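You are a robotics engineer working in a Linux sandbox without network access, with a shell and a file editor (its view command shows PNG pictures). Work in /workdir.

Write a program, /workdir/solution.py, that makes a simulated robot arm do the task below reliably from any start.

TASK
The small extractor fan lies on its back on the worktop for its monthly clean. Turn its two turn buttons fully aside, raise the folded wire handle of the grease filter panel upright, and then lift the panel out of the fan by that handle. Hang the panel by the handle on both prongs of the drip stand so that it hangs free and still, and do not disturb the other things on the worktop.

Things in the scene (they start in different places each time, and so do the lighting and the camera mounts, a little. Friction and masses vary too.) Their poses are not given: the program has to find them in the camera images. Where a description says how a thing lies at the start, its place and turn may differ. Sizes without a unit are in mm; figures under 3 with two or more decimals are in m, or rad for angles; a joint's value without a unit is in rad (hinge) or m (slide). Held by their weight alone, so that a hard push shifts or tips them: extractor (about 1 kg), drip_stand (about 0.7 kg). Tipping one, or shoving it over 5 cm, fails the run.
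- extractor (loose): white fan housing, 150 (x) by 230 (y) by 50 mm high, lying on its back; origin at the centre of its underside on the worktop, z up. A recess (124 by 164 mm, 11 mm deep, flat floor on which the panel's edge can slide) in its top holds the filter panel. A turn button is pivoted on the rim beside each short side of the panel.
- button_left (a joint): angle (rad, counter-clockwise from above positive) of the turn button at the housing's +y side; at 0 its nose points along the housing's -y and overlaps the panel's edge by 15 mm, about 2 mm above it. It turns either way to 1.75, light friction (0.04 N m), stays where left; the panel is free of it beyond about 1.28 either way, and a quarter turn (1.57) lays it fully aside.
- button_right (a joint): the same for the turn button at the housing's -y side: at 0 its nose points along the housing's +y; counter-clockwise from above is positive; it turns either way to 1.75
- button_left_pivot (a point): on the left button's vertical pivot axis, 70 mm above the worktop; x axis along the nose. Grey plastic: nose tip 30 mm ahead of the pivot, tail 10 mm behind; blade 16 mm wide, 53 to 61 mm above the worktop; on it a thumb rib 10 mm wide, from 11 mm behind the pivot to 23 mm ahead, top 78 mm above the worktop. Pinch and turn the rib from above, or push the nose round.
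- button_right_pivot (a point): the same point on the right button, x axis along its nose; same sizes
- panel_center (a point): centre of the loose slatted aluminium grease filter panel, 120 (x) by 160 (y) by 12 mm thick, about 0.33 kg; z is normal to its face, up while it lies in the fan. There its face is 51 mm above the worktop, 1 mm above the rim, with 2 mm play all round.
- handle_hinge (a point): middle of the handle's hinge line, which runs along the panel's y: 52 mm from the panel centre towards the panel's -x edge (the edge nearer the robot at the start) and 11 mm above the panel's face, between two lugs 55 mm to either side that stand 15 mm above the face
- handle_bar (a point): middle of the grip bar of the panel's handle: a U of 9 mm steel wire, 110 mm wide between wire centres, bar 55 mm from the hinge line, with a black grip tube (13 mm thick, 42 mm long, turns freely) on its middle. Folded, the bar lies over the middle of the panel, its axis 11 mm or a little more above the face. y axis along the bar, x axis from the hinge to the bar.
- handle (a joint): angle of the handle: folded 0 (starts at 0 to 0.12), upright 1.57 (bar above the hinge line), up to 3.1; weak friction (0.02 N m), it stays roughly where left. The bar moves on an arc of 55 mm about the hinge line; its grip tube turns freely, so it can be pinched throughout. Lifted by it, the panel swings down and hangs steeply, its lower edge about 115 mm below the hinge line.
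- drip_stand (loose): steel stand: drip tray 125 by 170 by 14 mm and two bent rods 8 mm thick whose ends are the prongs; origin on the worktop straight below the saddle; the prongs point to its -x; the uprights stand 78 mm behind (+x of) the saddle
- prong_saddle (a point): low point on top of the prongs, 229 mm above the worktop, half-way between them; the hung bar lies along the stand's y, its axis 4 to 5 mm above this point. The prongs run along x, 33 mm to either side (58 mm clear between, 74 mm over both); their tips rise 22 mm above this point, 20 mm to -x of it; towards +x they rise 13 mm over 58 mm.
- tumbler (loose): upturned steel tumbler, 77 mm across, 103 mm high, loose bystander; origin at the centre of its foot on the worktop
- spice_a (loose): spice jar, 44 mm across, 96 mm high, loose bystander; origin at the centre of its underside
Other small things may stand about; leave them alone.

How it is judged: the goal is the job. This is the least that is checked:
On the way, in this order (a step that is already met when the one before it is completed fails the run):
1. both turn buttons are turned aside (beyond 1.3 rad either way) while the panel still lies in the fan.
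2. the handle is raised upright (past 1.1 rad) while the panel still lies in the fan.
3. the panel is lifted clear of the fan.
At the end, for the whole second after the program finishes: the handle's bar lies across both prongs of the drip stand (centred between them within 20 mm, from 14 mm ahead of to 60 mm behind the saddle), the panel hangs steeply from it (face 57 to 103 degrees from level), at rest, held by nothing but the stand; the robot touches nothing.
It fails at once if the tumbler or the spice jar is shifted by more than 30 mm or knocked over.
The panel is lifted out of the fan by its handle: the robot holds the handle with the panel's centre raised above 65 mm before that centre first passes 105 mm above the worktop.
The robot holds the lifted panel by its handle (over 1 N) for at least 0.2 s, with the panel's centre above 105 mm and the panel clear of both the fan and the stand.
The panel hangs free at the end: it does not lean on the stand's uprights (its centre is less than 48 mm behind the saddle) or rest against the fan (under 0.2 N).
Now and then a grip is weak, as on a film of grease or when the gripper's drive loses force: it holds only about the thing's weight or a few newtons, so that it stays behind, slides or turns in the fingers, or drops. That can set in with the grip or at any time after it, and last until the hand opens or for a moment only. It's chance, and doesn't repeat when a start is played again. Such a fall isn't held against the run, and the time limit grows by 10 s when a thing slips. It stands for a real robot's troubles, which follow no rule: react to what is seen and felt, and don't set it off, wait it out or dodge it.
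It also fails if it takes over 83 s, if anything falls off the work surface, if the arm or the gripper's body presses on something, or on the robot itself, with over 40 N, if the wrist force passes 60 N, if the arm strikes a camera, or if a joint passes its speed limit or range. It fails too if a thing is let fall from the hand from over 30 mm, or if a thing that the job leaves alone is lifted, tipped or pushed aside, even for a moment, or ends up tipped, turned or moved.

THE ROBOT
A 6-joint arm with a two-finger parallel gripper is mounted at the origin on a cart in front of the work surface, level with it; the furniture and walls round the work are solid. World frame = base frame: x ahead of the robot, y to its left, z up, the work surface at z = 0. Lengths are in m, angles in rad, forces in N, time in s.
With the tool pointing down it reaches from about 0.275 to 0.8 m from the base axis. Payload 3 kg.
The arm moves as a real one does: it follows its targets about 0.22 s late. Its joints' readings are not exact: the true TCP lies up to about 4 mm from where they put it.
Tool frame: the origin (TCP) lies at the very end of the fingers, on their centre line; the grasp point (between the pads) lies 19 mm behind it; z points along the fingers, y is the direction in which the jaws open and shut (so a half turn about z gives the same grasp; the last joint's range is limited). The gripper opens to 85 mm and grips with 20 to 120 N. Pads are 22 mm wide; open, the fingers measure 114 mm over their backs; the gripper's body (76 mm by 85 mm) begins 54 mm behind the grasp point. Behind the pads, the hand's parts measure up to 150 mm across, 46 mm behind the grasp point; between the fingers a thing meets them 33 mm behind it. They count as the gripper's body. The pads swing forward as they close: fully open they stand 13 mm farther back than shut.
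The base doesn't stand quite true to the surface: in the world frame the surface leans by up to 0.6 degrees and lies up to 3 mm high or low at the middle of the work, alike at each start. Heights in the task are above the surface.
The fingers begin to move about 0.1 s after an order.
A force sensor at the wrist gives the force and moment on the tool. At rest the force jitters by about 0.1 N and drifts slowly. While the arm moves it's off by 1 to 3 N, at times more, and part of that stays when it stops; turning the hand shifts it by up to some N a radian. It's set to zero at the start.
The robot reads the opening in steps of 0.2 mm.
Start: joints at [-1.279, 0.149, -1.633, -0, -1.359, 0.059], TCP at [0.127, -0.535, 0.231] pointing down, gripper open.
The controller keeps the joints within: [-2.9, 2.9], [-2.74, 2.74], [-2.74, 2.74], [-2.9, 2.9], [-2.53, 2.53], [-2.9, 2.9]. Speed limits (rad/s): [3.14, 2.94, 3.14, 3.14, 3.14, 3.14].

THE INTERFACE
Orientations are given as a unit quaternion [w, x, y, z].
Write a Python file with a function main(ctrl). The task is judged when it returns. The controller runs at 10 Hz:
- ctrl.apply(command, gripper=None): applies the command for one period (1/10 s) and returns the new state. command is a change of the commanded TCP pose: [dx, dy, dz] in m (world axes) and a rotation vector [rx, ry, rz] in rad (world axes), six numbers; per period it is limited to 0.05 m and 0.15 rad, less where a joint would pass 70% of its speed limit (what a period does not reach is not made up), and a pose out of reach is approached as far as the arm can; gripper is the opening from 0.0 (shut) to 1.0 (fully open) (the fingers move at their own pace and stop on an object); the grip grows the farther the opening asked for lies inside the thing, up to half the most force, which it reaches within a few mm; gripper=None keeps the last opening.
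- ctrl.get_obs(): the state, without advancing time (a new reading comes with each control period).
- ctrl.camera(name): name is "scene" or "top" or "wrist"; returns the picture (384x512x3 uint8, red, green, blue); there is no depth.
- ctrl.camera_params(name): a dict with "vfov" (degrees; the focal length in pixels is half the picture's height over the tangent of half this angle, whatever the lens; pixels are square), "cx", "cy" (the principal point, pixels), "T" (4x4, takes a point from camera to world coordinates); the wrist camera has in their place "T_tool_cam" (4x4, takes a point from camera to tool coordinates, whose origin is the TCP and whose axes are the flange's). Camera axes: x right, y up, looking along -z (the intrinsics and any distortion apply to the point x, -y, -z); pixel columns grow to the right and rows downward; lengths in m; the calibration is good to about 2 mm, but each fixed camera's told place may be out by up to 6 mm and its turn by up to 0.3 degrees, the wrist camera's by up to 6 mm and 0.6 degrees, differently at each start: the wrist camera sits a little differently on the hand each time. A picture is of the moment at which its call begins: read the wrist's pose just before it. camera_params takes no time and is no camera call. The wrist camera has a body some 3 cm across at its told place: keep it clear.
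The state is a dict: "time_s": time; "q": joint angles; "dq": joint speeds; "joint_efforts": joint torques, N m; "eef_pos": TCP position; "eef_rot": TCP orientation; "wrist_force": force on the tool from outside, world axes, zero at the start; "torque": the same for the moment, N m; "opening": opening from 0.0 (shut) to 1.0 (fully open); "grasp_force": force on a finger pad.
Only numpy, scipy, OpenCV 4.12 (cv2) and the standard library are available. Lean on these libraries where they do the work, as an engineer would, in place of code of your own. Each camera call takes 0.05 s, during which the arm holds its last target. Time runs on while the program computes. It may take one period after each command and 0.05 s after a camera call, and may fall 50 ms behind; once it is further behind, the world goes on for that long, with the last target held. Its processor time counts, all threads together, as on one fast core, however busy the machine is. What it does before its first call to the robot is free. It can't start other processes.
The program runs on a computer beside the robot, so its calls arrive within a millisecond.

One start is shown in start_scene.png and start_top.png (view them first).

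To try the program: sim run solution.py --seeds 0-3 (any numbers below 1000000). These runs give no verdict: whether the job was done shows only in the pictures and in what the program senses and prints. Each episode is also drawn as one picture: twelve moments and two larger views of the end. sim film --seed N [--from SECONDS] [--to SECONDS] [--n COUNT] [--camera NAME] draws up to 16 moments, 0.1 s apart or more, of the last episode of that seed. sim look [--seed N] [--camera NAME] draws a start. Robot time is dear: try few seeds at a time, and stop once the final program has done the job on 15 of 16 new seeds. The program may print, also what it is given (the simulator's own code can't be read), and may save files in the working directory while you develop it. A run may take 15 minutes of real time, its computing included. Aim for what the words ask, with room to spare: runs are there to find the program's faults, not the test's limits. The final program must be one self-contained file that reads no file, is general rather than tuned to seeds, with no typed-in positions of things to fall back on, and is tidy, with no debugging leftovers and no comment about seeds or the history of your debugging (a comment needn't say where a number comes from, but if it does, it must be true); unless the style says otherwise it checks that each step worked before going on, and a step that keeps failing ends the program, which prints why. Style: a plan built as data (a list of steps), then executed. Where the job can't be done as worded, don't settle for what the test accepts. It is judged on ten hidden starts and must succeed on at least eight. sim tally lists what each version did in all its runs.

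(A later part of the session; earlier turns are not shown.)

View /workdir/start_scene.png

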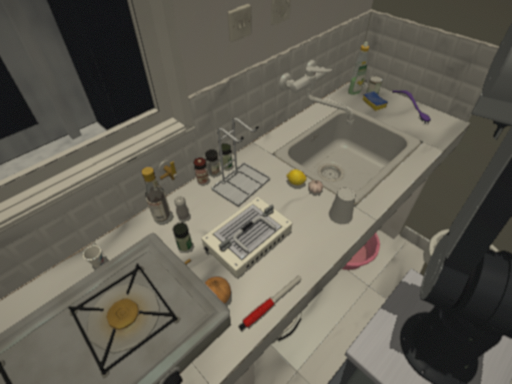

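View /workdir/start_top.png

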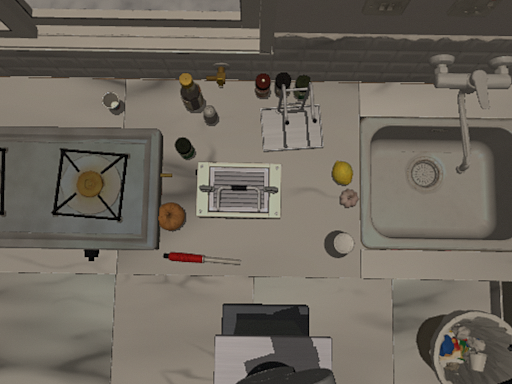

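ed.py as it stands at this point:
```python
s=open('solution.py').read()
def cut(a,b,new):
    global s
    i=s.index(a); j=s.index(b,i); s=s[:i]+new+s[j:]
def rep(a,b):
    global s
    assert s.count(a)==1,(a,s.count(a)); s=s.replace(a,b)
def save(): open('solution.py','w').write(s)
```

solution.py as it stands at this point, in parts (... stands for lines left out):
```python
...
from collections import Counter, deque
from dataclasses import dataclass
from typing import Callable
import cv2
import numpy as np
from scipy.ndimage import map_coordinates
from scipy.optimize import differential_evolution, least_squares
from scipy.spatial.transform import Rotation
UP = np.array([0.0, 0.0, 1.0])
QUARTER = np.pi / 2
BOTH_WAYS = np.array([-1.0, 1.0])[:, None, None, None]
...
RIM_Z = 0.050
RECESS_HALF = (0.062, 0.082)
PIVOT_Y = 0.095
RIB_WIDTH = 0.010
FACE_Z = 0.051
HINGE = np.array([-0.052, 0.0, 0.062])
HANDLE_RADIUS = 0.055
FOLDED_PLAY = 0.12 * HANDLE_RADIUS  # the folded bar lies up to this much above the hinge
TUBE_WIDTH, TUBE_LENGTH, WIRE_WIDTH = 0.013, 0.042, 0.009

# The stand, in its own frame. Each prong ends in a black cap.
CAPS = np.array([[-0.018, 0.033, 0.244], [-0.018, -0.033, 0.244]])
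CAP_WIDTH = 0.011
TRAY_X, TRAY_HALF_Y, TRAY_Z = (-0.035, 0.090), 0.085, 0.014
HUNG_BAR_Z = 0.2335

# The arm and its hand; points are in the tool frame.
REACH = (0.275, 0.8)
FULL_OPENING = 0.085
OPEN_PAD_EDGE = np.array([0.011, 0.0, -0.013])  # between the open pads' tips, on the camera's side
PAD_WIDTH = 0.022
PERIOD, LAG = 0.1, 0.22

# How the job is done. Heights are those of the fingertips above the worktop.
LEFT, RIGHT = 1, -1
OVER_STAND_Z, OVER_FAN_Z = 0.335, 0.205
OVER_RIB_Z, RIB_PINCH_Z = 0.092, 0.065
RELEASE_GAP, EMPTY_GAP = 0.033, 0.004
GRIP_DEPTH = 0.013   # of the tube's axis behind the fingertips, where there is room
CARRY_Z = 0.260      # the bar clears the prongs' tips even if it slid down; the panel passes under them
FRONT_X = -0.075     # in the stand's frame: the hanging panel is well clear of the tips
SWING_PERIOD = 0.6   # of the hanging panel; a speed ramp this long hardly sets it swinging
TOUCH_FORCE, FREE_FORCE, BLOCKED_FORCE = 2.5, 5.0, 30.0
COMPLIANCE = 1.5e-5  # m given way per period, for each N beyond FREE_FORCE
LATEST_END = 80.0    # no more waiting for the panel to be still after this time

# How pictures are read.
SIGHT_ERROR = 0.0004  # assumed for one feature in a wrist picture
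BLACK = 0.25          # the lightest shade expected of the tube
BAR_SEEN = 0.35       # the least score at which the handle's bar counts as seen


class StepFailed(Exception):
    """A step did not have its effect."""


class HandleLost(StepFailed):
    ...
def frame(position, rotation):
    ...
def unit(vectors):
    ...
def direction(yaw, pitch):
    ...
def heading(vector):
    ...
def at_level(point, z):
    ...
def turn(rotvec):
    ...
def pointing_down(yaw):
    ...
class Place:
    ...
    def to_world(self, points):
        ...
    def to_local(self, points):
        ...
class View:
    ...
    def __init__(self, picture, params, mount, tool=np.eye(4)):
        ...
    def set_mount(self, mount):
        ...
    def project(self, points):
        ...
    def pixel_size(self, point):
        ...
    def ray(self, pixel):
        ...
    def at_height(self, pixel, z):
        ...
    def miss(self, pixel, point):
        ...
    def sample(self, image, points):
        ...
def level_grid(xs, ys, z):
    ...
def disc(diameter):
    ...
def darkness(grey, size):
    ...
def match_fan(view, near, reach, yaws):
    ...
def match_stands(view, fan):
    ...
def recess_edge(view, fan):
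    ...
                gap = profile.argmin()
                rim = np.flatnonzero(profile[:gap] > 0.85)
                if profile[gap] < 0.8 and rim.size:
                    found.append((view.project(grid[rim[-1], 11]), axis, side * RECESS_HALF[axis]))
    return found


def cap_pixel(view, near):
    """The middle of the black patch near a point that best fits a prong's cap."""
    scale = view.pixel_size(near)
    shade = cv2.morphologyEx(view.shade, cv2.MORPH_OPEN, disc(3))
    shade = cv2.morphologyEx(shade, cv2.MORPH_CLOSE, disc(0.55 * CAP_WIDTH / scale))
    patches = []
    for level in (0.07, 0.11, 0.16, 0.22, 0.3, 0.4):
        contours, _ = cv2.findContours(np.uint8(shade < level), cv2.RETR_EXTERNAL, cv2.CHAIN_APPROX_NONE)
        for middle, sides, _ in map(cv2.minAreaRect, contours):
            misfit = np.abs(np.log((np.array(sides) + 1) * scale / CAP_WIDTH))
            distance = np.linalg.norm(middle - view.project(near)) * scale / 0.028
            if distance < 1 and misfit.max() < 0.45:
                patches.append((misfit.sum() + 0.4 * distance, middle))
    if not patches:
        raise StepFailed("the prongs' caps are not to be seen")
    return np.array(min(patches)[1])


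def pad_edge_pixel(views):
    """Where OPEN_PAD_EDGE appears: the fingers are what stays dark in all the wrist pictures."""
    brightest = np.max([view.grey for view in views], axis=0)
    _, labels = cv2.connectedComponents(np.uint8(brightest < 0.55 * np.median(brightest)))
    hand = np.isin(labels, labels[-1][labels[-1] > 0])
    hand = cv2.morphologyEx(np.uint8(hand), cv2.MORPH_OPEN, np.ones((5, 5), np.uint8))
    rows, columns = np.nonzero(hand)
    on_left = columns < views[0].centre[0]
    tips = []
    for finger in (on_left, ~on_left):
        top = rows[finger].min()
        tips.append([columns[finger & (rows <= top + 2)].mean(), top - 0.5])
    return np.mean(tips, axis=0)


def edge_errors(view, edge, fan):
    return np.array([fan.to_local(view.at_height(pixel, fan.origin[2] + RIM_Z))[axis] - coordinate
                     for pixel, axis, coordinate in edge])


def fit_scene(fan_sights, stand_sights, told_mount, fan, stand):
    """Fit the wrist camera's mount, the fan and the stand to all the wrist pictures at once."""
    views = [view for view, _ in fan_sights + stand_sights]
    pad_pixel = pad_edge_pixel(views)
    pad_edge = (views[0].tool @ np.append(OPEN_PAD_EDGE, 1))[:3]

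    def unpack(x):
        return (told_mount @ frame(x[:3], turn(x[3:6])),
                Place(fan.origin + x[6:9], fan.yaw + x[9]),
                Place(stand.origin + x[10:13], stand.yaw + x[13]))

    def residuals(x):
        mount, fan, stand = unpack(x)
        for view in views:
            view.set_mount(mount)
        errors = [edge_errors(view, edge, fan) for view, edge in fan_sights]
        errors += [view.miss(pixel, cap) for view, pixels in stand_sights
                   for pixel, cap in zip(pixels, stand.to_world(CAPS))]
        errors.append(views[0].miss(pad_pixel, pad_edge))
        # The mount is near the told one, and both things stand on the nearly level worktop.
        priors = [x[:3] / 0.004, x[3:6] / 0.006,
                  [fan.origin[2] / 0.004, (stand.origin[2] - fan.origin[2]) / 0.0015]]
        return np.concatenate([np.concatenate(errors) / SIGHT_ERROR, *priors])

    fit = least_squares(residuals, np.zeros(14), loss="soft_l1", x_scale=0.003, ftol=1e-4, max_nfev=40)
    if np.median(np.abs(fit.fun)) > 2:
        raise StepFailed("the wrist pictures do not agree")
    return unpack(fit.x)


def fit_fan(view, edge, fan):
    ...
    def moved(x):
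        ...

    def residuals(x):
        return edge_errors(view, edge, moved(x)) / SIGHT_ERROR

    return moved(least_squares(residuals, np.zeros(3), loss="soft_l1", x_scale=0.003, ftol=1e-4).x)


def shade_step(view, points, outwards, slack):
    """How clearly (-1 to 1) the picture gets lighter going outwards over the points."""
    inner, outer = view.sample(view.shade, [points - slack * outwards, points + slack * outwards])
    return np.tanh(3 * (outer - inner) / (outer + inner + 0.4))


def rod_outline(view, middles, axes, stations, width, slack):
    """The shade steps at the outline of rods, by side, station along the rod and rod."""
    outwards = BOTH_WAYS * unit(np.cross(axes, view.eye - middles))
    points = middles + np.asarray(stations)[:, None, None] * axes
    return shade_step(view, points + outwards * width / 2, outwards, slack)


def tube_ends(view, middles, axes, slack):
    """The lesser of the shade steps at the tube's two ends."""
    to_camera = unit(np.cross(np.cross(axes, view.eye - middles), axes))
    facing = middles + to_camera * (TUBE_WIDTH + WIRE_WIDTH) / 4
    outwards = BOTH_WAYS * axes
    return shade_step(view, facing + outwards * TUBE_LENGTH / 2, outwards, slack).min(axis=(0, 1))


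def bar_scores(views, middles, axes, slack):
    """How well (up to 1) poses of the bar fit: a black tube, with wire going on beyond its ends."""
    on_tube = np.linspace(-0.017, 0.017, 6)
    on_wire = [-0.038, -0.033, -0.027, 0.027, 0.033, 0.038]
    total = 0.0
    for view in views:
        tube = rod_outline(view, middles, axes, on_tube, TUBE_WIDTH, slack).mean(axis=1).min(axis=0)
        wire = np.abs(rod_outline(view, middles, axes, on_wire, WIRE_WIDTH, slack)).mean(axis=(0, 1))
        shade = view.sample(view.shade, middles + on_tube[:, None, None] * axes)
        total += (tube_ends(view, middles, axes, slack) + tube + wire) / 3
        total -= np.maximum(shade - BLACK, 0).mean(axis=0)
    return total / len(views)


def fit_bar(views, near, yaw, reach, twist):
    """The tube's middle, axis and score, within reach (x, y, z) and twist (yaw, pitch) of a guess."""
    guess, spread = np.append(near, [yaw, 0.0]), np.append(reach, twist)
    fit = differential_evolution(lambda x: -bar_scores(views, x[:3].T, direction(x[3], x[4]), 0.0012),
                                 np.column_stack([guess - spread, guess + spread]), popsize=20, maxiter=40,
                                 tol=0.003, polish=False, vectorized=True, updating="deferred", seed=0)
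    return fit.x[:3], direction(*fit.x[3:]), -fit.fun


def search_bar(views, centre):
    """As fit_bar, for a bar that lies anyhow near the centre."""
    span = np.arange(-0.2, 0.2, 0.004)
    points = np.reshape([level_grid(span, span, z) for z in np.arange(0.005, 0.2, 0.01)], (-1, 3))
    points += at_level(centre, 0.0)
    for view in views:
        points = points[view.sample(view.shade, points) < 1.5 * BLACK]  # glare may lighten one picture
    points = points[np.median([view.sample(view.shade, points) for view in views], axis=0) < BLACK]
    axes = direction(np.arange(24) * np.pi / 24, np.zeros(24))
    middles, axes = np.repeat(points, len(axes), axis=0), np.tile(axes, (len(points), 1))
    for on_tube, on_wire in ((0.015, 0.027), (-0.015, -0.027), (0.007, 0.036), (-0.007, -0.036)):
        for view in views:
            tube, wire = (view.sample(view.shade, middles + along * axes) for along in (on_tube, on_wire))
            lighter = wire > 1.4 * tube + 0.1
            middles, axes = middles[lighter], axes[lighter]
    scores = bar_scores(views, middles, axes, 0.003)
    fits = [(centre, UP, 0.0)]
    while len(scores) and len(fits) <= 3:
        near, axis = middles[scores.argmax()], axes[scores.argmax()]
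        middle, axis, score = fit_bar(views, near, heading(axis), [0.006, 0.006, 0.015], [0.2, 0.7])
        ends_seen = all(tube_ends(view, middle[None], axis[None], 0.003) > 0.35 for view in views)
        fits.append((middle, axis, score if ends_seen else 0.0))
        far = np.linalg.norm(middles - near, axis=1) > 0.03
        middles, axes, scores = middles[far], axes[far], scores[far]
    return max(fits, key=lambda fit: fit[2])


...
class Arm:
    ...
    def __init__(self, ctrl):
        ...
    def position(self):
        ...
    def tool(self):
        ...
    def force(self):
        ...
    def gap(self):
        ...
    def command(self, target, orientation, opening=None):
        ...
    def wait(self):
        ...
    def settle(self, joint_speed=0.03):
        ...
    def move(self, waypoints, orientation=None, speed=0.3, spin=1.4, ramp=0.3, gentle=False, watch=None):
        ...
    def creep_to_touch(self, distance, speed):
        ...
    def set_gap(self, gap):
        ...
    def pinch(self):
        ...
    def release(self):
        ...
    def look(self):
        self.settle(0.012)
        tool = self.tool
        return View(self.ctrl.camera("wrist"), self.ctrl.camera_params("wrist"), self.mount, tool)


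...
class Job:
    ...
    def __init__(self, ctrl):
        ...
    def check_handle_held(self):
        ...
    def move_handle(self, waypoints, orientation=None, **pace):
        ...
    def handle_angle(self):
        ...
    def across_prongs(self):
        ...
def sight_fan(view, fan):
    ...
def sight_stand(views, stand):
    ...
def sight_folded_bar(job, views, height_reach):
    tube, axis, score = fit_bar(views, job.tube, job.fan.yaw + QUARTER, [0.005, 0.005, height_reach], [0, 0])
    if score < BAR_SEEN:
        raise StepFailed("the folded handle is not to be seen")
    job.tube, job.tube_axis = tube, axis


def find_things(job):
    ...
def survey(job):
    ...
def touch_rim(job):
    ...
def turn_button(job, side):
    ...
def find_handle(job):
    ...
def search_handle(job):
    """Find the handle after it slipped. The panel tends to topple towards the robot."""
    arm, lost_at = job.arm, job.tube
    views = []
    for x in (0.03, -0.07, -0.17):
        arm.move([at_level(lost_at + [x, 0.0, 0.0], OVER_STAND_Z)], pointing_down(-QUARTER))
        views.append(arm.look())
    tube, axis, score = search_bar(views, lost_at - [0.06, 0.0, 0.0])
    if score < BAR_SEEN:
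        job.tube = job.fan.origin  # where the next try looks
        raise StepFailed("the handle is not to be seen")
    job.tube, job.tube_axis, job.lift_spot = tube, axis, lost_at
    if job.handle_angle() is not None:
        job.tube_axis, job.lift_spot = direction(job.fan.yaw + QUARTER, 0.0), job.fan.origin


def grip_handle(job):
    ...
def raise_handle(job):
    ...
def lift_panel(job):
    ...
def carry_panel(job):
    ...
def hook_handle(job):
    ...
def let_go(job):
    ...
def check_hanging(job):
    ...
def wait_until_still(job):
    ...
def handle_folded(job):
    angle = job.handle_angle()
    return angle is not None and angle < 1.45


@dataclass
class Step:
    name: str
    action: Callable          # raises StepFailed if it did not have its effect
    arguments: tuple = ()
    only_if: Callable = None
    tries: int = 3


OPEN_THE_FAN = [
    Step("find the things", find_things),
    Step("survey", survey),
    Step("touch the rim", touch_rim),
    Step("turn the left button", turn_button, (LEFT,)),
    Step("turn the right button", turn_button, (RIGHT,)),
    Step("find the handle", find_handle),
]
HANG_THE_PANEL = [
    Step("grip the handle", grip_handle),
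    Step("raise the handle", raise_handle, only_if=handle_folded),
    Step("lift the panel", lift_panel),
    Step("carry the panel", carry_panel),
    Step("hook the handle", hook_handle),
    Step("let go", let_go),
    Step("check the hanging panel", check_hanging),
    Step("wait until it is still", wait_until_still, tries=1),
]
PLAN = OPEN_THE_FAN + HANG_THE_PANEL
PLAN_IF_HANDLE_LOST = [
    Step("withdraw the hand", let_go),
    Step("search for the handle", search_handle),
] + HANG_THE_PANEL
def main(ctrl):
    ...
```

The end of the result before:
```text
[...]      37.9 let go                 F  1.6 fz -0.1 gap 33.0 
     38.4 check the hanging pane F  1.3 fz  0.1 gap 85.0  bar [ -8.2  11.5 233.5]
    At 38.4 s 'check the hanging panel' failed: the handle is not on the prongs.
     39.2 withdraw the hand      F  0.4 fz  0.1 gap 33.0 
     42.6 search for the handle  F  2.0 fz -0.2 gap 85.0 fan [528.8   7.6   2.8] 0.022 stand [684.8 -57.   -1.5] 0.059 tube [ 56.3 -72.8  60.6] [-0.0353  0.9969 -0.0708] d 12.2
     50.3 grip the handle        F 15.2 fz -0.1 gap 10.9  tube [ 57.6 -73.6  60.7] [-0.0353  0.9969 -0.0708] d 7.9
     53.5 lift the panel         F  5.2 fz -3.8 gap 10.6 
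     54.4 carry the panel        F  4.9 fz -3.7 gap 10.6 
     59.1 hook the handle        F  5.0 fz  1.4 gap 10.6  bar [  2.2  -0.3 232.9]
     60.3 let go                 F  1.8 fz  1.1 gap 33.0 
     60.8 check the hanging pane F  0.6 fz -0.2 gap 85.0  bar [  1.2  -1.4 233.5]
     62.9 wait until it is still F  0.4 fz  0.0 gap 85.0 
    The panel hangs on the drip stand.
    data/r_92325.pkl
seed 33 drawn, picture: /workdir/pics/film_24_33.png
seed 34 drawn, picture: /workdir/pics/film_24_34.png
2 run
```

```bash
cd /workdir; rm -f data/r_92905.pkl; python3 - <<'E'
from ed import *
rep("BAR_SEEN = 0.35       # the least score at which the handle's bar counts as seen\n","BAR_SEEN = 0.25       # the least score that confirms the handle's bar where it is expected\nBAR_FOUND = 0.35      # the same when it is searched for among other things\n")
rep("    if score < BAR_SEEN:\n        job.tube = job.fan.origin","    if score < BAR_FOUND:\n        job.tube = job.fan.origin")
save()
E
awk 'length>110' solution.py; sim run solution.py --seeds 100-103;  sim run solution.py --seeds 104-107
```

```text
seed 100: ran (48.43 s, 0.38 s of it while the program computed)
  peaks (forces smoothed over 0.04 s; joint_speed as a share of its limit): {'wrist_N': 18.07, 'joint_speed': 0.46}
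  printed:
    The panel hangs on the drip stand.
seed 101: ran (48.47 s, 0.52 s of it while the program computed)
  peaks (forces smoothed over 0.04 s; joint_speed as a share of its limit): {'wrist_N': 16.47, 'joint_speed': 0.46}
  printed:
    The panel hangs on the drip stand.
seed 102: ran (47.93 s, 0.38 s of it while the program computed)
  peaks (forces smoothed over 0.04 s; joint_speed as a share of its limit): {'wrist_N': 14.77, 'joint_speed': 0.46}
  printed:
    The panel hangs on the drip stand.
seed 103: ran (56.11 s, 0.46 s of it while the program computed)
  peaks (forces smoothed over 0.04 s; joint_speed as a share of its limit): {'wrist_N': 15.37, 'joint_speed': 0.46}
  printed:
    The panel hangs on the drip stand.
seed 100 drawn, picture: /workdir/pics/film_28_100.png
seed 101 drawn, picture: /workdir/pics/film_28_101.png
seed 102 drawn, picture: /workdir/pics/film_28_102.png
seed 103 drawn, picture: /workdir/pics/film_28_103.png
4 run
seed 104: ran (45.47 s, 0.32 s of it while the program computed)
  peaks (forces smoothed over 0.04 s; joint_speed as a share of its limit): {'wrist_N': 15.13, 'joint_speed': 0.46}
  printed:
    The panel hangs on the drip stand.
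seed 105: ran (46.13 s, 0.53 s of it while the program computed)
  peaks (forces smoothed over 0.04 s; joint_speed as a share of its limit): {'wrist_N': 16.97, 'joint_speed': 0.46}
  printed:
    The panel hangs on the drip stand.
seed 106: ran (12.39 s, 0.44 s of it while the program computed)
  peaks (forces smoothed over 0.04 s; joint_speed as a share of its limit): {'wrist_N': 1.55, 'joint_speed': 0.52}
  printed:
    At 4.7 s 'survey' failed: the prongs' caps are not to be seen.
    At 7.4 s 'survey' failed: the prongs' caps are not to be seen.
    At 11.0 s 'survey' failed: the prongs' caps are not to be seen.
    Giving up, as 'survey' keeps failing.
seed 107: ran (46.36 s, 0.41 s of it while the program computed)
  peaks (forces smoothed over 0.04 s; joint_speed as a share of its limit): {'wrist_N': 17.08, 'joint_speed': 0.46}
  printed:
    The panel hangs on the drip stand.
seed 104 drawn, picture: /workdir/pics/film_32_104.png
seed 105 drawn, picture: /workdir/pics/film_32_105.png
seed 106 drawn, picture: /workdir/pics/film_32_106.png
seed 107 drawn, picture: /workdir/pics/film_32_107.png
4 run
```

```bash
cd /workdir; cat solution.py harness.py > dev.py; sim run dev.py --seeds 106 2>&1 | tail -12 | cut -c1-160; ls -t data | head -1
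```

View /workdir/pics/film_32_106.png

```text
             ~~~~~^^^^^
      File "/workdir/dev.py", line 813, in main
        step.action(job, *step.arguments)
        ~~~~~~~~~~~^^^^^^^^^^^^^^^^^^^^^^
      File "/workdir/dev.py", line 847, in g
        if f.__name__ in('survey','touch_rim','find_handle','search_handle'): x=f"fan {(job.fan.origin*1e3).round(1)} {job.fan.yaw:.3f} stand {(job.stand.origin
                                                                                                                                                ^^^^^^^^^^^^^^^^
    AttributeError: 'NoneType' object has no attribute 'origin'
      0.0 find the things        F  0.0 fz  0.0 gap 85.0 
    data/r_58419.pkl
seed 106 drawn, picture: /workdir/pics/film_33_106.png
1 run
r_58419.pkl
```

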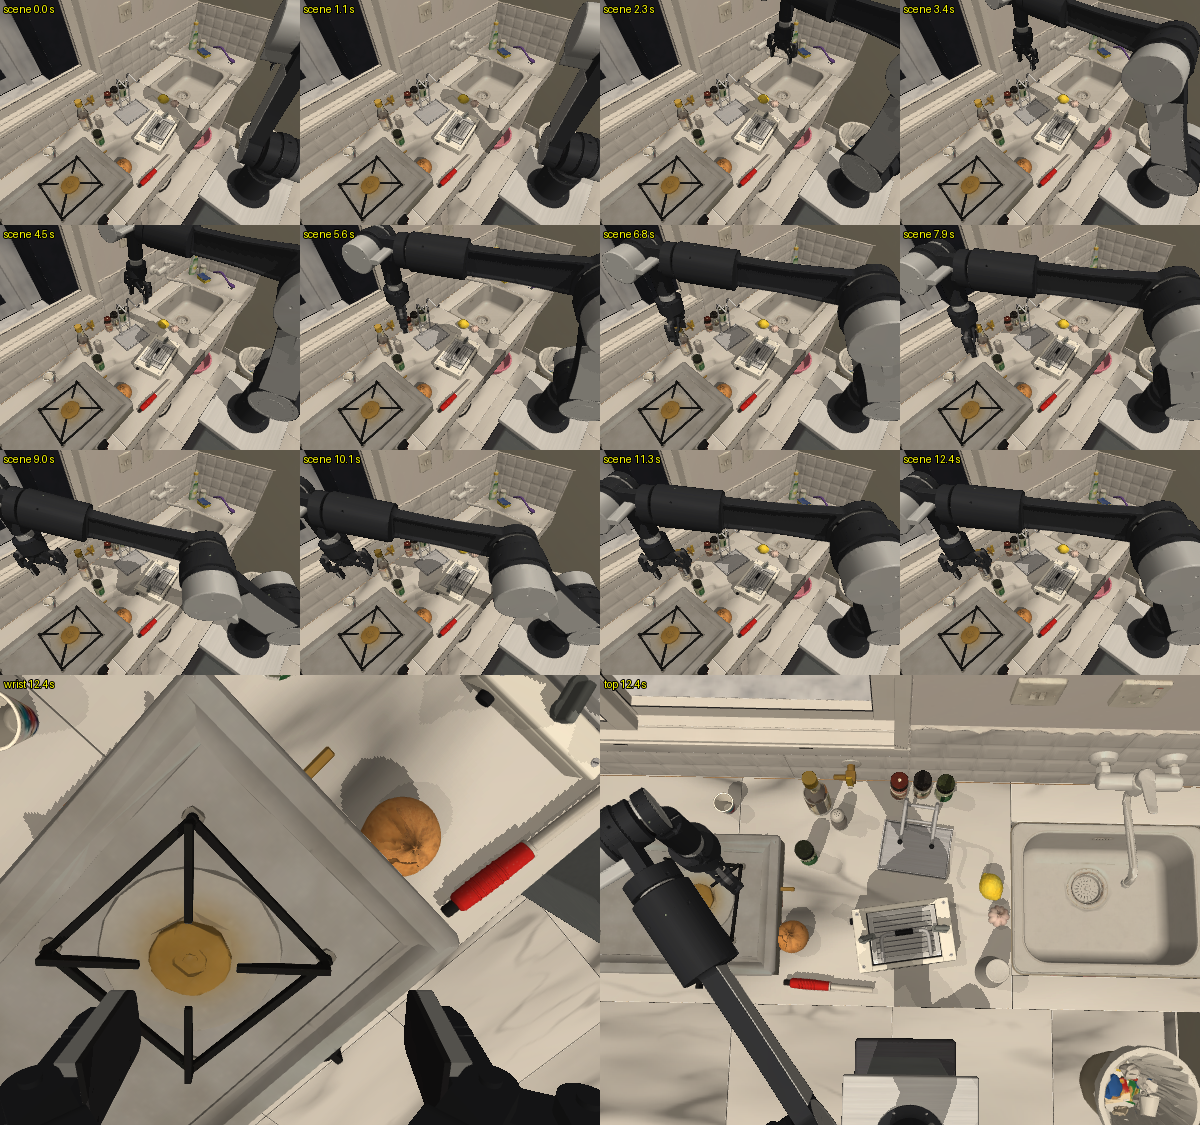

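```bash
cd /workdir; cat > t10.py <<'E'
from solution import *
import pickle
np.set_printoptions(precision=2,suppress=True,linewidth=200)
def pose(o): return frame(o['eef_pos'],Rotation.from_quat(o['eef_rot'],scalar_first=True).as_matrix())
log,pics,fan,_=pickle.load(open('data/r_58419.pkl','rb')); fan=Place(*fan)
top=View(pics[0][4],pics[0][3],pics[0][3]['T']); st=match_stands(top,fan)[0]; print(st)
O=[]
for s,_,o,p,im,M in pics[1:3]:
    v=View(im,p,M,pose(o)); I=im[...,::-1].copy()
    for c in st.to_world(CAPS):
        px=v.project(c); cv2.drawMarker(I,tuple(px.astype(int)),(0,0,255),0,6)
        try: print(px,cap_pixel(v,c))
        except Exception as e: print(px,e)
    O.append(cv2.resize(I,None,fx=1.8,fy=1.8))
cv2.imwrite('m.png',np.hstack(O))
E
python3 t10.py
```

View /workdir/m.png

```text
Place(origin=array([ 0.67, -0.  ,  0.  ]), yaw=np.float64(-0.1285860377206705))
[268.98 209.35] the prongs' caps are not to be seen
[269.95 103.14] [273. 116.]
[135.12 210.02] [137.  222.5]
[123.87 103.61] [124.5 115.5]
```

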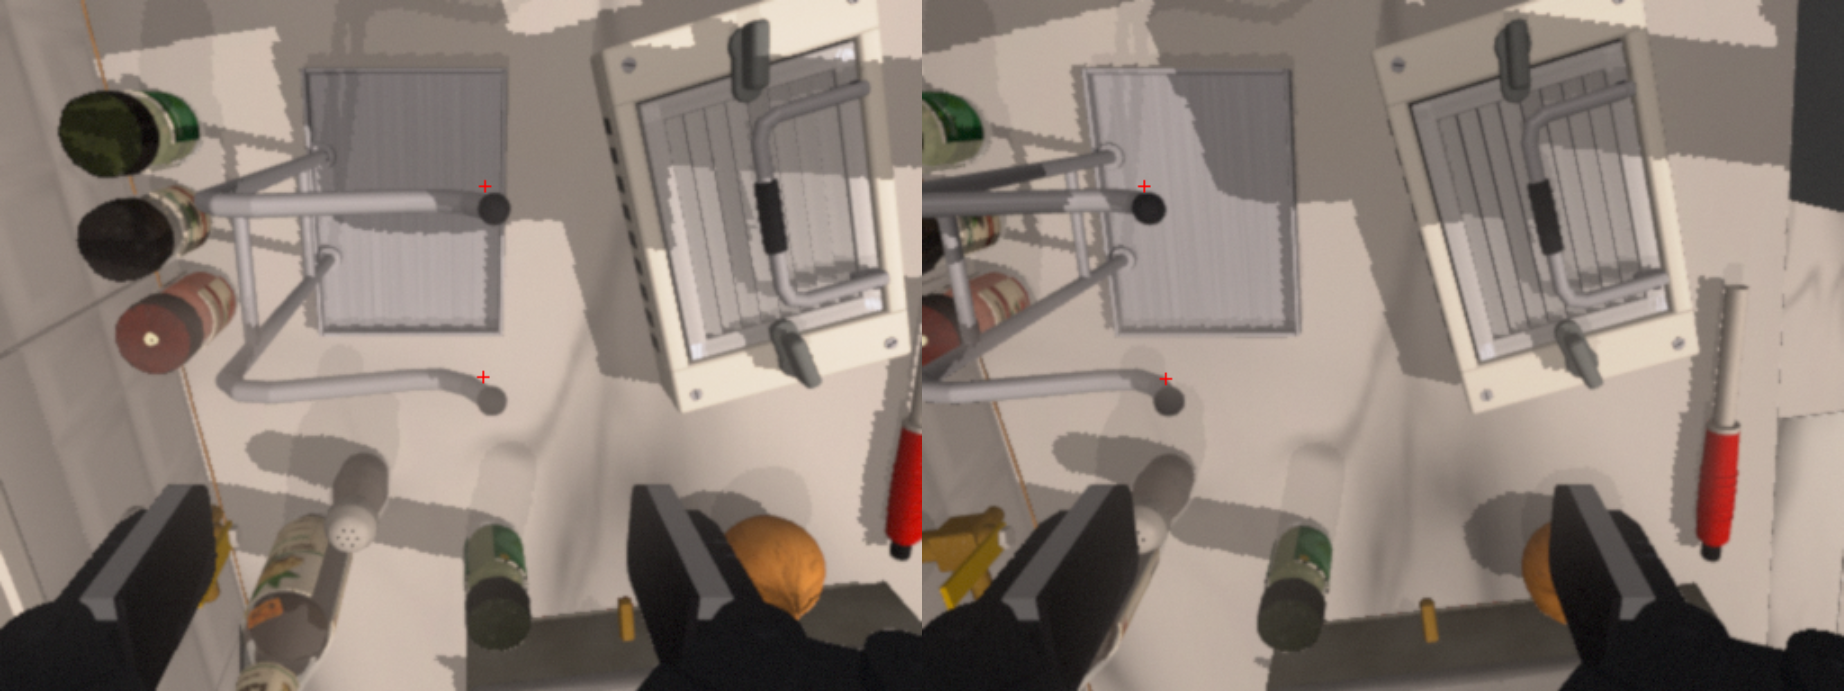

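```bash
cd /workdir; cp solution.py old.py; python3 - <<'E'
from ed import *
i=ed_s=None
import ed
a=ed.s.index("def shade_step"); b=ed.s.index("def rod_outline"); ed.s=ed.s[:a]+ed.s[b:]
cut("def cap_pixel","def edge_errors",'''def shade_step(view, points, outwards, slack):
    """How clearly (-1 to 1) the picture gets lighter going outwards over the points."""
    inner, outer = view.sample(view.shade, [points - slack * outwards, points + slack * outwards])
    return np.tanh(4 * (outer - inner))


def cap_pixel(view, near):
    """The middle of the cap near a point: a disc that is darker than all round it."""
    span = np.arange(-0.022, 0.022, 0.0005)
    middles = level_grid(span, span, 0.0).reshape(-1, 3) + near
    sight = unit(near - view.eye)
    around = Rotation.from_rotvec(np.outer(np.arange(16) * np.pi / 8, sight))
    outwards = around.apply(unit(np.cross(sight, view.axes[:, 0])))[:, None]
    steps = shade_step(view, middles + outwards * CAP_WIDTH / 2, outwards, 0.0012)
    scores = np.sort(steps, axis=0)[:12].mean(axis=0)  # a straight edge scores on one side only
    if scores.max() < 0.2:
        raise StepFailed("the prongs' caps are not to be seen")
    peak = np.linalg.norm(middles - middles[scores.argmax()], axis=1) < 0.003
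    weights = peak * np.maximum(scores - 0.7 * scores.max(), 0)
    return view.project(np.average(middles, axis=0, weights=weights))


def pad_tips(views):
    """Pixels of the OPEN_PAD_TIPS, with those points: the fingers stay dark in all wrist pictures."""
    brightest = np.max([view.grey for view in views], axis=0)
    _, labels = cv2.connectedComponents(np.uint8(brightest < 0.6 * np.median(brightest)))
    hand = np.isin(labels, labels[-1][labels[-1] > 0])
    rows, columns = np.nonzero(cv2.morphologyEx(np.uint8(hand), cv2.MORPH_OPEN, np.ones((5, 5), np.uint8)))
    tips = []
    for point in OPEN_PAD_TIPS @ views[0].tool[:3, :3].T + views[0].tool[:3, 3]:
        column, row = views[0].project(point)
        finger = (np.abs(columns - column) < 40) & (np.abs(rows - row) < 35)
        if finger.any():
            top = rows[finger].min()
            tips.append((np.array([columns[finger & (rows <= top + 2)].mean(), top - 0.5]), point))
    highest = min((pixel[1] for pixel, _ in tips), default=0)
    return [(pixel, point) for pixel, point in tips if pixel[1] < highest + 4]  # glare can shorten a finger


''')
rep('''    pad_pixel = pad_edge_pixel(views)
    pad_edge = (views[0].tool @ np.append(OPEN_PAD_EDGE, 1))[:3]
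''',"    tips = pad_tips(views)\n")
rep("errors.append(views[0].miss(pad_pixel, pad_edge))","errors += [views[0].miss(pixel, point) for pixel, point in tips]")
cut("OPEN_PAD_EDGE","PAD_WIDTH =","OPEN_PAD_TIPS = np.array([[0.011, -0.046, -0.013], [0.011, 0.046, -0.013]])  # on the camera's side\n")
rep("CAP_WIDTH = 0.011","CAP_WIDTH = 0.0105")
rep('''        shade = view.sample(view.shade, middles + on_tube[:, None, None] * axes)
''','')
rep('''        total -= np.maximum(shade - BLACK, 0).mean(axis=0)
''','')
rep("fit: a black tube,","fit: a dark tube,")
cut("    for view in views:\n        points = points[","    scores = bar_scores(views, middles, axes, 0.003)",'''    for view in views:
        points = points[view.sample(view.shade, points) < BLACK_IN_GLARE]
    points = points[np.min([view.sample(view.shade, points) for view in views], axis=0) < BLACK]
    axes = direction(np.arange(24) * np.pi / 24, np.zeros(24))
    middles, axes = np.repeat(points, len(axes), axis=0), np.tile(axes, (len(points), 1))
    for on_tube, on_wire in ((0.015, 0.027), (-0.015, -0.027), (0.007, 0.036), (-0.007, -0.036)):
        for view in views:
            tube, wire = (view.sample(view.shade, middles + along * axes) for along in (on_tube, on_wire))
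            fitting = tube < np.minimum(wire - 0.1, BLACK_IN_GLARE)
            middles, axes = middles[fitting], axes[fitting]
''')
cut("BLACK = 0.25","BAR_SEEN =","BLACK = 0.25          # the lightest shade expected of the tube\nBLACK_IN_GLARE = 0.6  # the same where glare veils a part of the picture\n")
rep('''    for x in (0.03, -0.07, -0.17):
        arm.move([at_level(lost_at + [x, 0.0, 0.0]''','''    for x, y in ((0.03, 0.02), (-0.07, -0.03), (-0.17, 0.02)):
        arm.move([at_level(lost_at + [x, y, 0.0]''')
rep('''        tool = self.tool
        return View(''','''        tool = self.tool
        if np.linalg.norm(self.position - self.target) > 0.01:  # the controller cut a move short
            self.target, self.orientation = self.position, tool[:3, :3]
        return View(''')
save()
E
cat > t11.py <<'E'
from solution import *
import solution,old,pickle,glob,time,sys
from multiprocessing import Pool
np.set_printoptions(precision=1,suppress=True,linewidth=220)
cv2.setNumThreads(1)
def pose(o): return frame(o['eef_pos'],Rotation.from_quat(o['eef_rot'],scalar_first=True).as_matrix())
Y,X=np.mgrid[:384,:512]
def run(pics,veil):
    def im2(im):
        if veil is None: return im
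        a=(veil[2]*np.exp(-((X-veil[0])**2+(Y-veil[1])**2)/2/75**2))[...,None]
        b=cv2.GaussianBlur(im,(0,0),1.5); im=im*(1-a)+a*b
        return np.uint8(im*(1-a)+a*np.percentile(im,90))
    top=View(pics[0][4],pics[0][3],pics[0][3]['T']); fan,st=pics[0][5]
    M=pics[1][5]; G=lambda k,M:[View(im2(im),p,M,pose(o)) for s,_,o,p,im,_ in pics if s.startswith(k)]
    V=G('survey',M); M,fan,st=fit_scene([sight_fan(v,fan) for v in V[2:5]],sight_stand(V[:2],st),M,fan,st)
    t,_,s1=fit_bar(V[2:5],fan.to_world([.003,0,.0653]),fan.yaw+QUARTER,[.005,.005,.0033],[0,0])
    v=G('find the h',M)[0]; f2=fit_fan(*sight_fan(v,fan),fan); t,_,s2=fit_bar([v],t,f2.yaw+QUARTER,[.005,.005,0],[0,0])
    h=lambda v:fit_bar([v],st.to_world([0.008,0,HUNG_BAR_Z]),st.yaw+QUARTER,[.018,.016,0],[0,0])[2]
    C=G('check',M); S=G('search',M); r=(np.zeros(3),0,0); t0=time.process_time()
    if S: S=S[:2] if len(S)==4 else S[:3]; r=search_bar(S,S[0].tool[:3,3]-[.09,0,0])
    return np.r_[fan.origin,fan.yaw/10,st.origin,st.yaw/10,t,r[0]]*1e3,np.array([s1,s2,h(V[0]),h(C[-1]) if C else 0,r[2],(time.process_time()-t0)/10])*100
def job(n):
    log,pics,fan,stand=pickle.load(open(n,'rb')); out=[n]
    pics=[list(p) for p in pics if not p[0].startswith('wait')]
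    top=View(pics[0][4],pics[0][3],pics[0][3]['T']); fan=match_fan(top,top.at_height(top.centre,0),.25,np.radians(np.arange(-45,46,2))); st=match_stands(top,fan)[0]; pics[0][5]=(fan,st)
    if stand is None:
        return str([P for v,P in sight_stand([View(p[4],p[3],p[5],pose(p[2])) for p in pics[1:3]],st)])
    b,s=run(pics,None); out.append(f"   base vs run {b[4:7]-stand[0]*1e3} fanz {b[2]:.1f} {s.round()}")
    for veil in [(270,215,.55),(255,150,.55),(125,250,.55),(340,150,.55)]:
        try: x,s=run(pics,veil); out.append(f"   {x-b} {s.round()}")
        except StepFailed as e: out.append(f"   FAIL {veil} {e}")
    return '\n'.join(out)
with Pool(4) as P:
    for r in P.imap(job,sorted(glob.glob('data/r_*'))): print(r)
E
OMP_NUM_THREADS=1 OPENBLAS_NUM_THREADS=1 python3 t11.py
python3 - <<'E'
import pickle,numpy as np
log=pickle.load(open('/workdir/data/r_73798.pkl','rb'))[0]
q=np.array([o['q'] for _,o in log[:330]]);p=np.array([o['eef_pos'] for _,o in log[:330]])
r=p[:,0]*np.cos(q[:,0])+p[:,1]*np.sin(q[:,0]); a=q[:,1];b=q[:,1]-q[:,2];o=a*0
A=np.r_[np.c_[np.sin(a),np.sin(b),o+1,o],np.c_[np.cos(a),np.cos(b),o,o+1]];x,res,*_=np.linalg.lstsq(A,np.r_[r,p[:,2]]);print(x,res,'reach at .335',x[2]+np.sqrt((x[0]+x[1])**2-(.335-x[3])**2))
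E
```

```text
[[array([272.8, 222.2]), array([274.1, 115.7])], [array([136.8, 222.5]), array([125.4, 115.3])]]
data/r_65836.pkl
   base vs run [-0.4 -0.2  0.5] fanz 3.6 [72. 59. 42.  0. 72.  8.]
   FAIL (270, 215, 0.55) the fan is not to be seen
   FAIL (255, 150, 0.55) the fan is not to be seen
   FAIL (125, 250, 0.55) the fan is not to be seen
   FAIL (340, 150, 0.55) the fan is not to be seen
data/r_65982.pkl
   base vs run [-0.3 -0.6  1.9] fanz 4.2 [72. 64. 18. 76.  0.  1.]
   FAIL (270, 215, 0.55) the fan is not to be seen
   FAIL (255, 150, 0.55) the fan is not to be seen
   FAIL (125, 250, 0.55) the fan is not to be seen
   FAIL (340, 150, 0.55) the fan is not to be seen
data/r_67252.pkl
   base vs run [-0.6 -0.3  1.6] fanz 3.8 [75. 73. 24. 75.  0.  1.]
   FAIL (270, 215, 0.55) the fan is not to be seen
   FAIL (255, 150, 0.55) the fan is not to be seen
   [ 0.1 -0.   1.7  0.2  0.3 -0.7  1.7  0.1  0.4 -0.2  1.2  0.   0.   0. ] [68. 67. 22. 72.  0.  0.]
   [ 0.  -0.  -1.1  0.1 -0.2  0.1 -0.5  0.2 -0.2  0.1 -0.8  0.   0.   0. ] [68. 67. 21. 69.  0.  1.]
data/r_68381.pkl
   base vs run [-0.2 -0.5  0.9] fanz 3.3 [79. 76. 32. 74. 83.  5.]
   FAIL (270, 215, 0.55) the fan is not to be seen
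   FAIL (255, 150, 0.55) the fan is not to be seen
   [ 0.   0.  -2.3  0.  -0.2  0.4 -1.7  0.  -0.3  0.3 -1.6  0.6 -0.3 -1.9] [74. 71. 31. 71. 81.  3.]
   [-0.  -0.1 -0.9  0.2 -0.1 -0.  -0.3  0.1 -0.1  0.4 -1.4 -0.5 -0.2 -0.2] [71. 67. 26. 64. 66.  7.]
data/r_69298.pkl
   base vs run [-0.3 -0.7  2.7] fanz 4.5 [86. 92. 31. 81.  0.  1.]
   [ 0.  -0.1  1.3 -0.  -0.4 -0.4  1.7 -0.1 -0.5 -0.   0.4  0.   0.   0. ] [71. 74. 27. 65.  0.  1.]
   [ 0.   0.  -0.9 -0.  -0.1 -0.1 -0.2  0.  -0.2  0.1 -0.6  0.   0.   0. ] [66. 75. 20. 67.  0.  0.]
   [-0.  -0.1  0.7  0.   0.2 -0.5  1.1 -0.1  0.4 -0.   0.7  0.   0.   0. ] [81. 91. 30. 79.  0.  1.]
   [-0.  -0.1  0.5 -0.  -0.6 -0.3  1.  -0.  -0.5  0.2 -0.6  0.   0.   0. ] [82. 88. 29. 77.  0.  1.]
data/r_72971.pkl
   base vs run [-0.5 -0.8  2.8] fanz 3.9 [83. 81. 23. 76.  0.  1.]
   [ 0.   0.  -1.3 -0.  -0.1  0.  -0.2  0.2 -0.1  0.2 -0.7  0.   0.   0. ] [65. 54. 11. 53.  0.  1.]
   FAIL (255, 150, 0.55) the fan is not to be seen
   [ 0.1  0.   1.6 -0.1  0.4 -0.6  2.1  0.   0.3 -0.3  1.5  0.   0.   0. ] [77. 76. 22. 71.  0.  1.]
   [ 0.  -0.  -1.2  0.1 -0.2 -0.1 -0.2  0.1 -0.1  0.5 -1.6  0.   0.   0. ] [77. 74. 17. 71.  0.  1.]
data/r_73798.pkl
   base vs run [-0.3 -1.7  5.6] fanz 8.4 [82. 89. 33. 86. 82.  9.]
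   FAIL (270, 215, 0.55) the fan is not to be seen
   FAIL (255, 150, 0.55) the fan is not to be seen
   [-0.  -0.1 -0.8 -0.3 -0.1 -0.2  0.1 -0.1 -0.1  0.  -0.4  0.5 -0.1  0.5] [78. 86. 29. 84. 78.  8.]
   [-0.1 -0.  -2.2  0.1 -0.2  0.3 -1.5  0.2 -0.3  0.1 -1.  -0.3 -0.8 -2.1] [81. 86. 29. 81. 74.  7.]
data/r_76161.pkl
   base vs run [-0.3 -0.4  2.6] fanz 3.7 [79. 87. 22. 81. 81.  7.]
   FAIL (270, 215, 0.55) the fan is not to be seen
   FAIL (255, 150, 0.55) the fan is not to be seen
   [ 0.1  0.1 -2.3  0.4 -0.1  0.4 -1.2  0.3 -0.1  0.4 -1.9  0.4 -0.4 -1.4] [75. 83. 30. 77. 81.  5.]
   [ 0.1  0.  -1.5  0.1 -0.2 -0.  -0.5  0.1 -0.3 -0.  -0.5 -0.7 -0.6  0.3] [77. 82. 29. 74. 66.  6.]
data/r_78044.pkl
   base vs run [-0.5 -0.6  3.4] fanz 5.7 [80. 81. 25.  0.  0.  1.]
   [-0.  -0.1 -1.4  0.1 -0.   0.1 -0.7  0.2  0.4  0.5 -2.1  0.   0.   0. ] [64. 77. 19.  0.  0.  0.]
   [-0.   0.1 -1.4  0.1  0.  -0.  -0.6  0.2  0.1  0.2 -1.1  0.   0.   0. ] [61. 76. 12.  0.  0.  0.]
   [ 0.   0.1  1.5  0.   0.3 -0.6  2.   0.1  0.4 -0.3  1.6  0.   0.   0. ] [78. 60. 25.  0.  0.  0.]
   [-0.  -0.  -1.5  0.2 -0.1  0.  -0.8  0.3  0.1  0.3 -1.6  0.   0.   0. ] [74. 81. 19.  0.  0.  0.]
data/r_80993.pkl
   base vs run [-0.6 -1.   3.3] fanz 5.0 [79. 73. 32. 67.  0.  1.]
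   FAIL (270, 215, 0.55) the fan is not to be seen
   FAIL (255, 150, 0.55) the fan is not to be seen
   [ 0.   0.  -3.1  0.1 -0.2  0.8 -2.2  0.3 -0.4  0.4 -2.   0.   0.   0. ] [73. 67. 30. 62.  0.  1.]
   [ 0.1 -0.1  0.2 -0.1 -0.6 -0.5  1.1 -0.1 -0.4  0.1 -0.5  0.   0.   0. ] [73. 68. 26. 62.  0.  1.]
data/r_91771.pkl
   base vs run [-0.4 -0.7  2.5] fanz 4.4 [78. 72. 38.  0. 77.  7.]
   FAIL (270, 215, 0.55) the fan is not to be seen
   FAIL (255, 150, 0.55) the fan is not to be seen
   FAIL (125, 250, 0.55) the fan is not to be seen
   [-0.  -0.1 -1.6  0.3 -0.2  0.2 -0.6  0.3 -0.1  0.2 -1.1 -0.7 -0.3 -0.6] [74. 73. 34.  0. 64.  6.]
data/r_91995.pkl
   base vs run [-0.2 -0.2  2. ] fanz 4.7 [77. 74. 12. 70.  0.  1.]
   FAIL (270, 215, 0.55) the fan is not to be seen
   FAIL (255, 150, 0.55) the fan is not to be seen
   [-0.1  0.1 -3.5 -0.1 -0.2  0.7 -2.5 -0.  -0.2  0.2 -2.1  0.   0.   0. ] [72. 72. 12. 67.  0.  1.]
   [-0.3  0.  -0.7 -0.  -0.   0.1 -0.3  0.2 -0.2  0.2 -0.2  0.   0.   0. ] [70. 62.  9. 64.  0.  1.]
data/r_92139.pkl
   base vs run [-0.4 -0.4  0.3] fanz 3.1 [69. 62. 32. 64.  0.  1.]
   FAIL (270, 215, 0.55) the fan is not to be seen
   FAIL (255, 150, 0.55) the fan is not to be seen
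   [ 0.   0.1 -1.8 -0.1 -0.3  0.3 -1.5 -0.  -0.   0.3 -1.4  0.   0.   0. ] [64. 58. 32. 60.  0.  1.]
   [ 0.  -0.1 -0.9  0.1 -0.3 -0.1 -0.   0.1 -0.3  0.2 -0.4  0.   0.   0. ] [61. 55. 23. 54.  0.  1.]
data/r_92325.pkl
   base vs run [-0.6 -0.8  2.2] fanz 3.5 [80. 74. 38. 77. 67.  9.]
   FAIL (270, 215, 0.55) the fan is not to be seen
   FAIL (255, 150, 0.55) the fan is not to be seen
   [-0.   0.   1.3  0.3  0.4 -0.5  1.9  0.   1.   0.6 -0.3 -0.2  0.5  1.9] [73. 69. 36. 74. 66.  8.]
   [ 0.1 -0.  -1.3  0.2 -0.2  0.  -0.5  0.2 -0.1  0.3 -1.3 -0.7 -0.8  0.2] [77. 68. 37. 70. 55.  7.]
data/r_93091.pkl
   base vs run [-0.8  0.2  3. ] fanz 4.0 [68. 61. 15. 59. 75.  8.]
   FAIL (270, 215, 0.55) the fan is not to be seen
   FAIL (255, 150, 0.55) the fan is not to be seen
   [ 0.1  0.2 -1.3  0.1  0.   0.2 -0.6  0.  -0.1 -0.3 -0.3  0.6 -0.6  0.3] [61. 55. 12. 53. 69.  7.]
   [ 0.1 -0.1 -1.3  0.2 -0.2 -0.  -0.4  0.1 -0.1 -0.  -1.  -0.8 -0.7  0.7] [61. 55. 14. 54. 62.  7.]
data/r_93294.pkl
   base vs run [-0.7 -0.8  2.3] fanz 3.9 [57. 53. 32. 61.  0.  1.]
   FAIL (270, 215, 0.55) the fan is not to be seen
   FAIL (255, 150, 0.55) the fan is not to be seen
   [ 0.1 -0.1  1.4 -0.   0.3 -0.6  2.3 -0.   0.4 -0.3  1.6  0.   0.   0. ] [50. 49. 34. 55.  0.  1.]
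   [ 0.  -0.  -1.   0.3 -0.2 -0.  -0.3  0.2 -0.1  0.  -0.6  0.   0.   0. ] [51. 47. 27. 56.  0.  1.]
data/r_93961.pkl
   base vs run [-0.2 -0.2  1.9] fanz 3.4 [79. 80. 21.  0. 55.  7.]
   FAIL (270, 215, 0.55) the fan is not to be seen
   FAIL (255, 150, 0.55) the fan is not to be seen
   [ 0.1 -0.1 -1.9  0.2 -0.1  0.4 -1.5  0.2 -0.1  0.1 -1.3  0.2 -0.5 -2.2] [76. 60. 20.  0. 54.  7.]
   [ 0.2 -0.1 -0.9  0.2 -0.3 -0.1 -0.1  0.1 -1.  -0.9  2.  -0.6 -0.4  0. ] [71. 81. 18.  0. 40.  5.]
data/r_98409.pkl
   base vs run [-0.4 -1.3  7.4] fanz 11.1 [71. 81. 10. 76. 64.  8.]
   FAIL (270, 215, 0.55) the fan is not to be seen
   FAIL (255, 150, 0.55) the fan is not to be seen
   FAIL (125, 250, 0.55) the fan is not to be seen
   [ 0.  -0.  -2.4  0.1 -0.2  0.1 -1.4  0.2 -0.3  0.4 -2.2 -0.7 -1.5 -0. ] [66. 75.  7. 70. 55.  6.]
[ 3.76082344e-01  5.04331287e-01  2.88665441e-04 -3.48054496e-02] [0.00041194] reach at .335 0.7992705741328555
```

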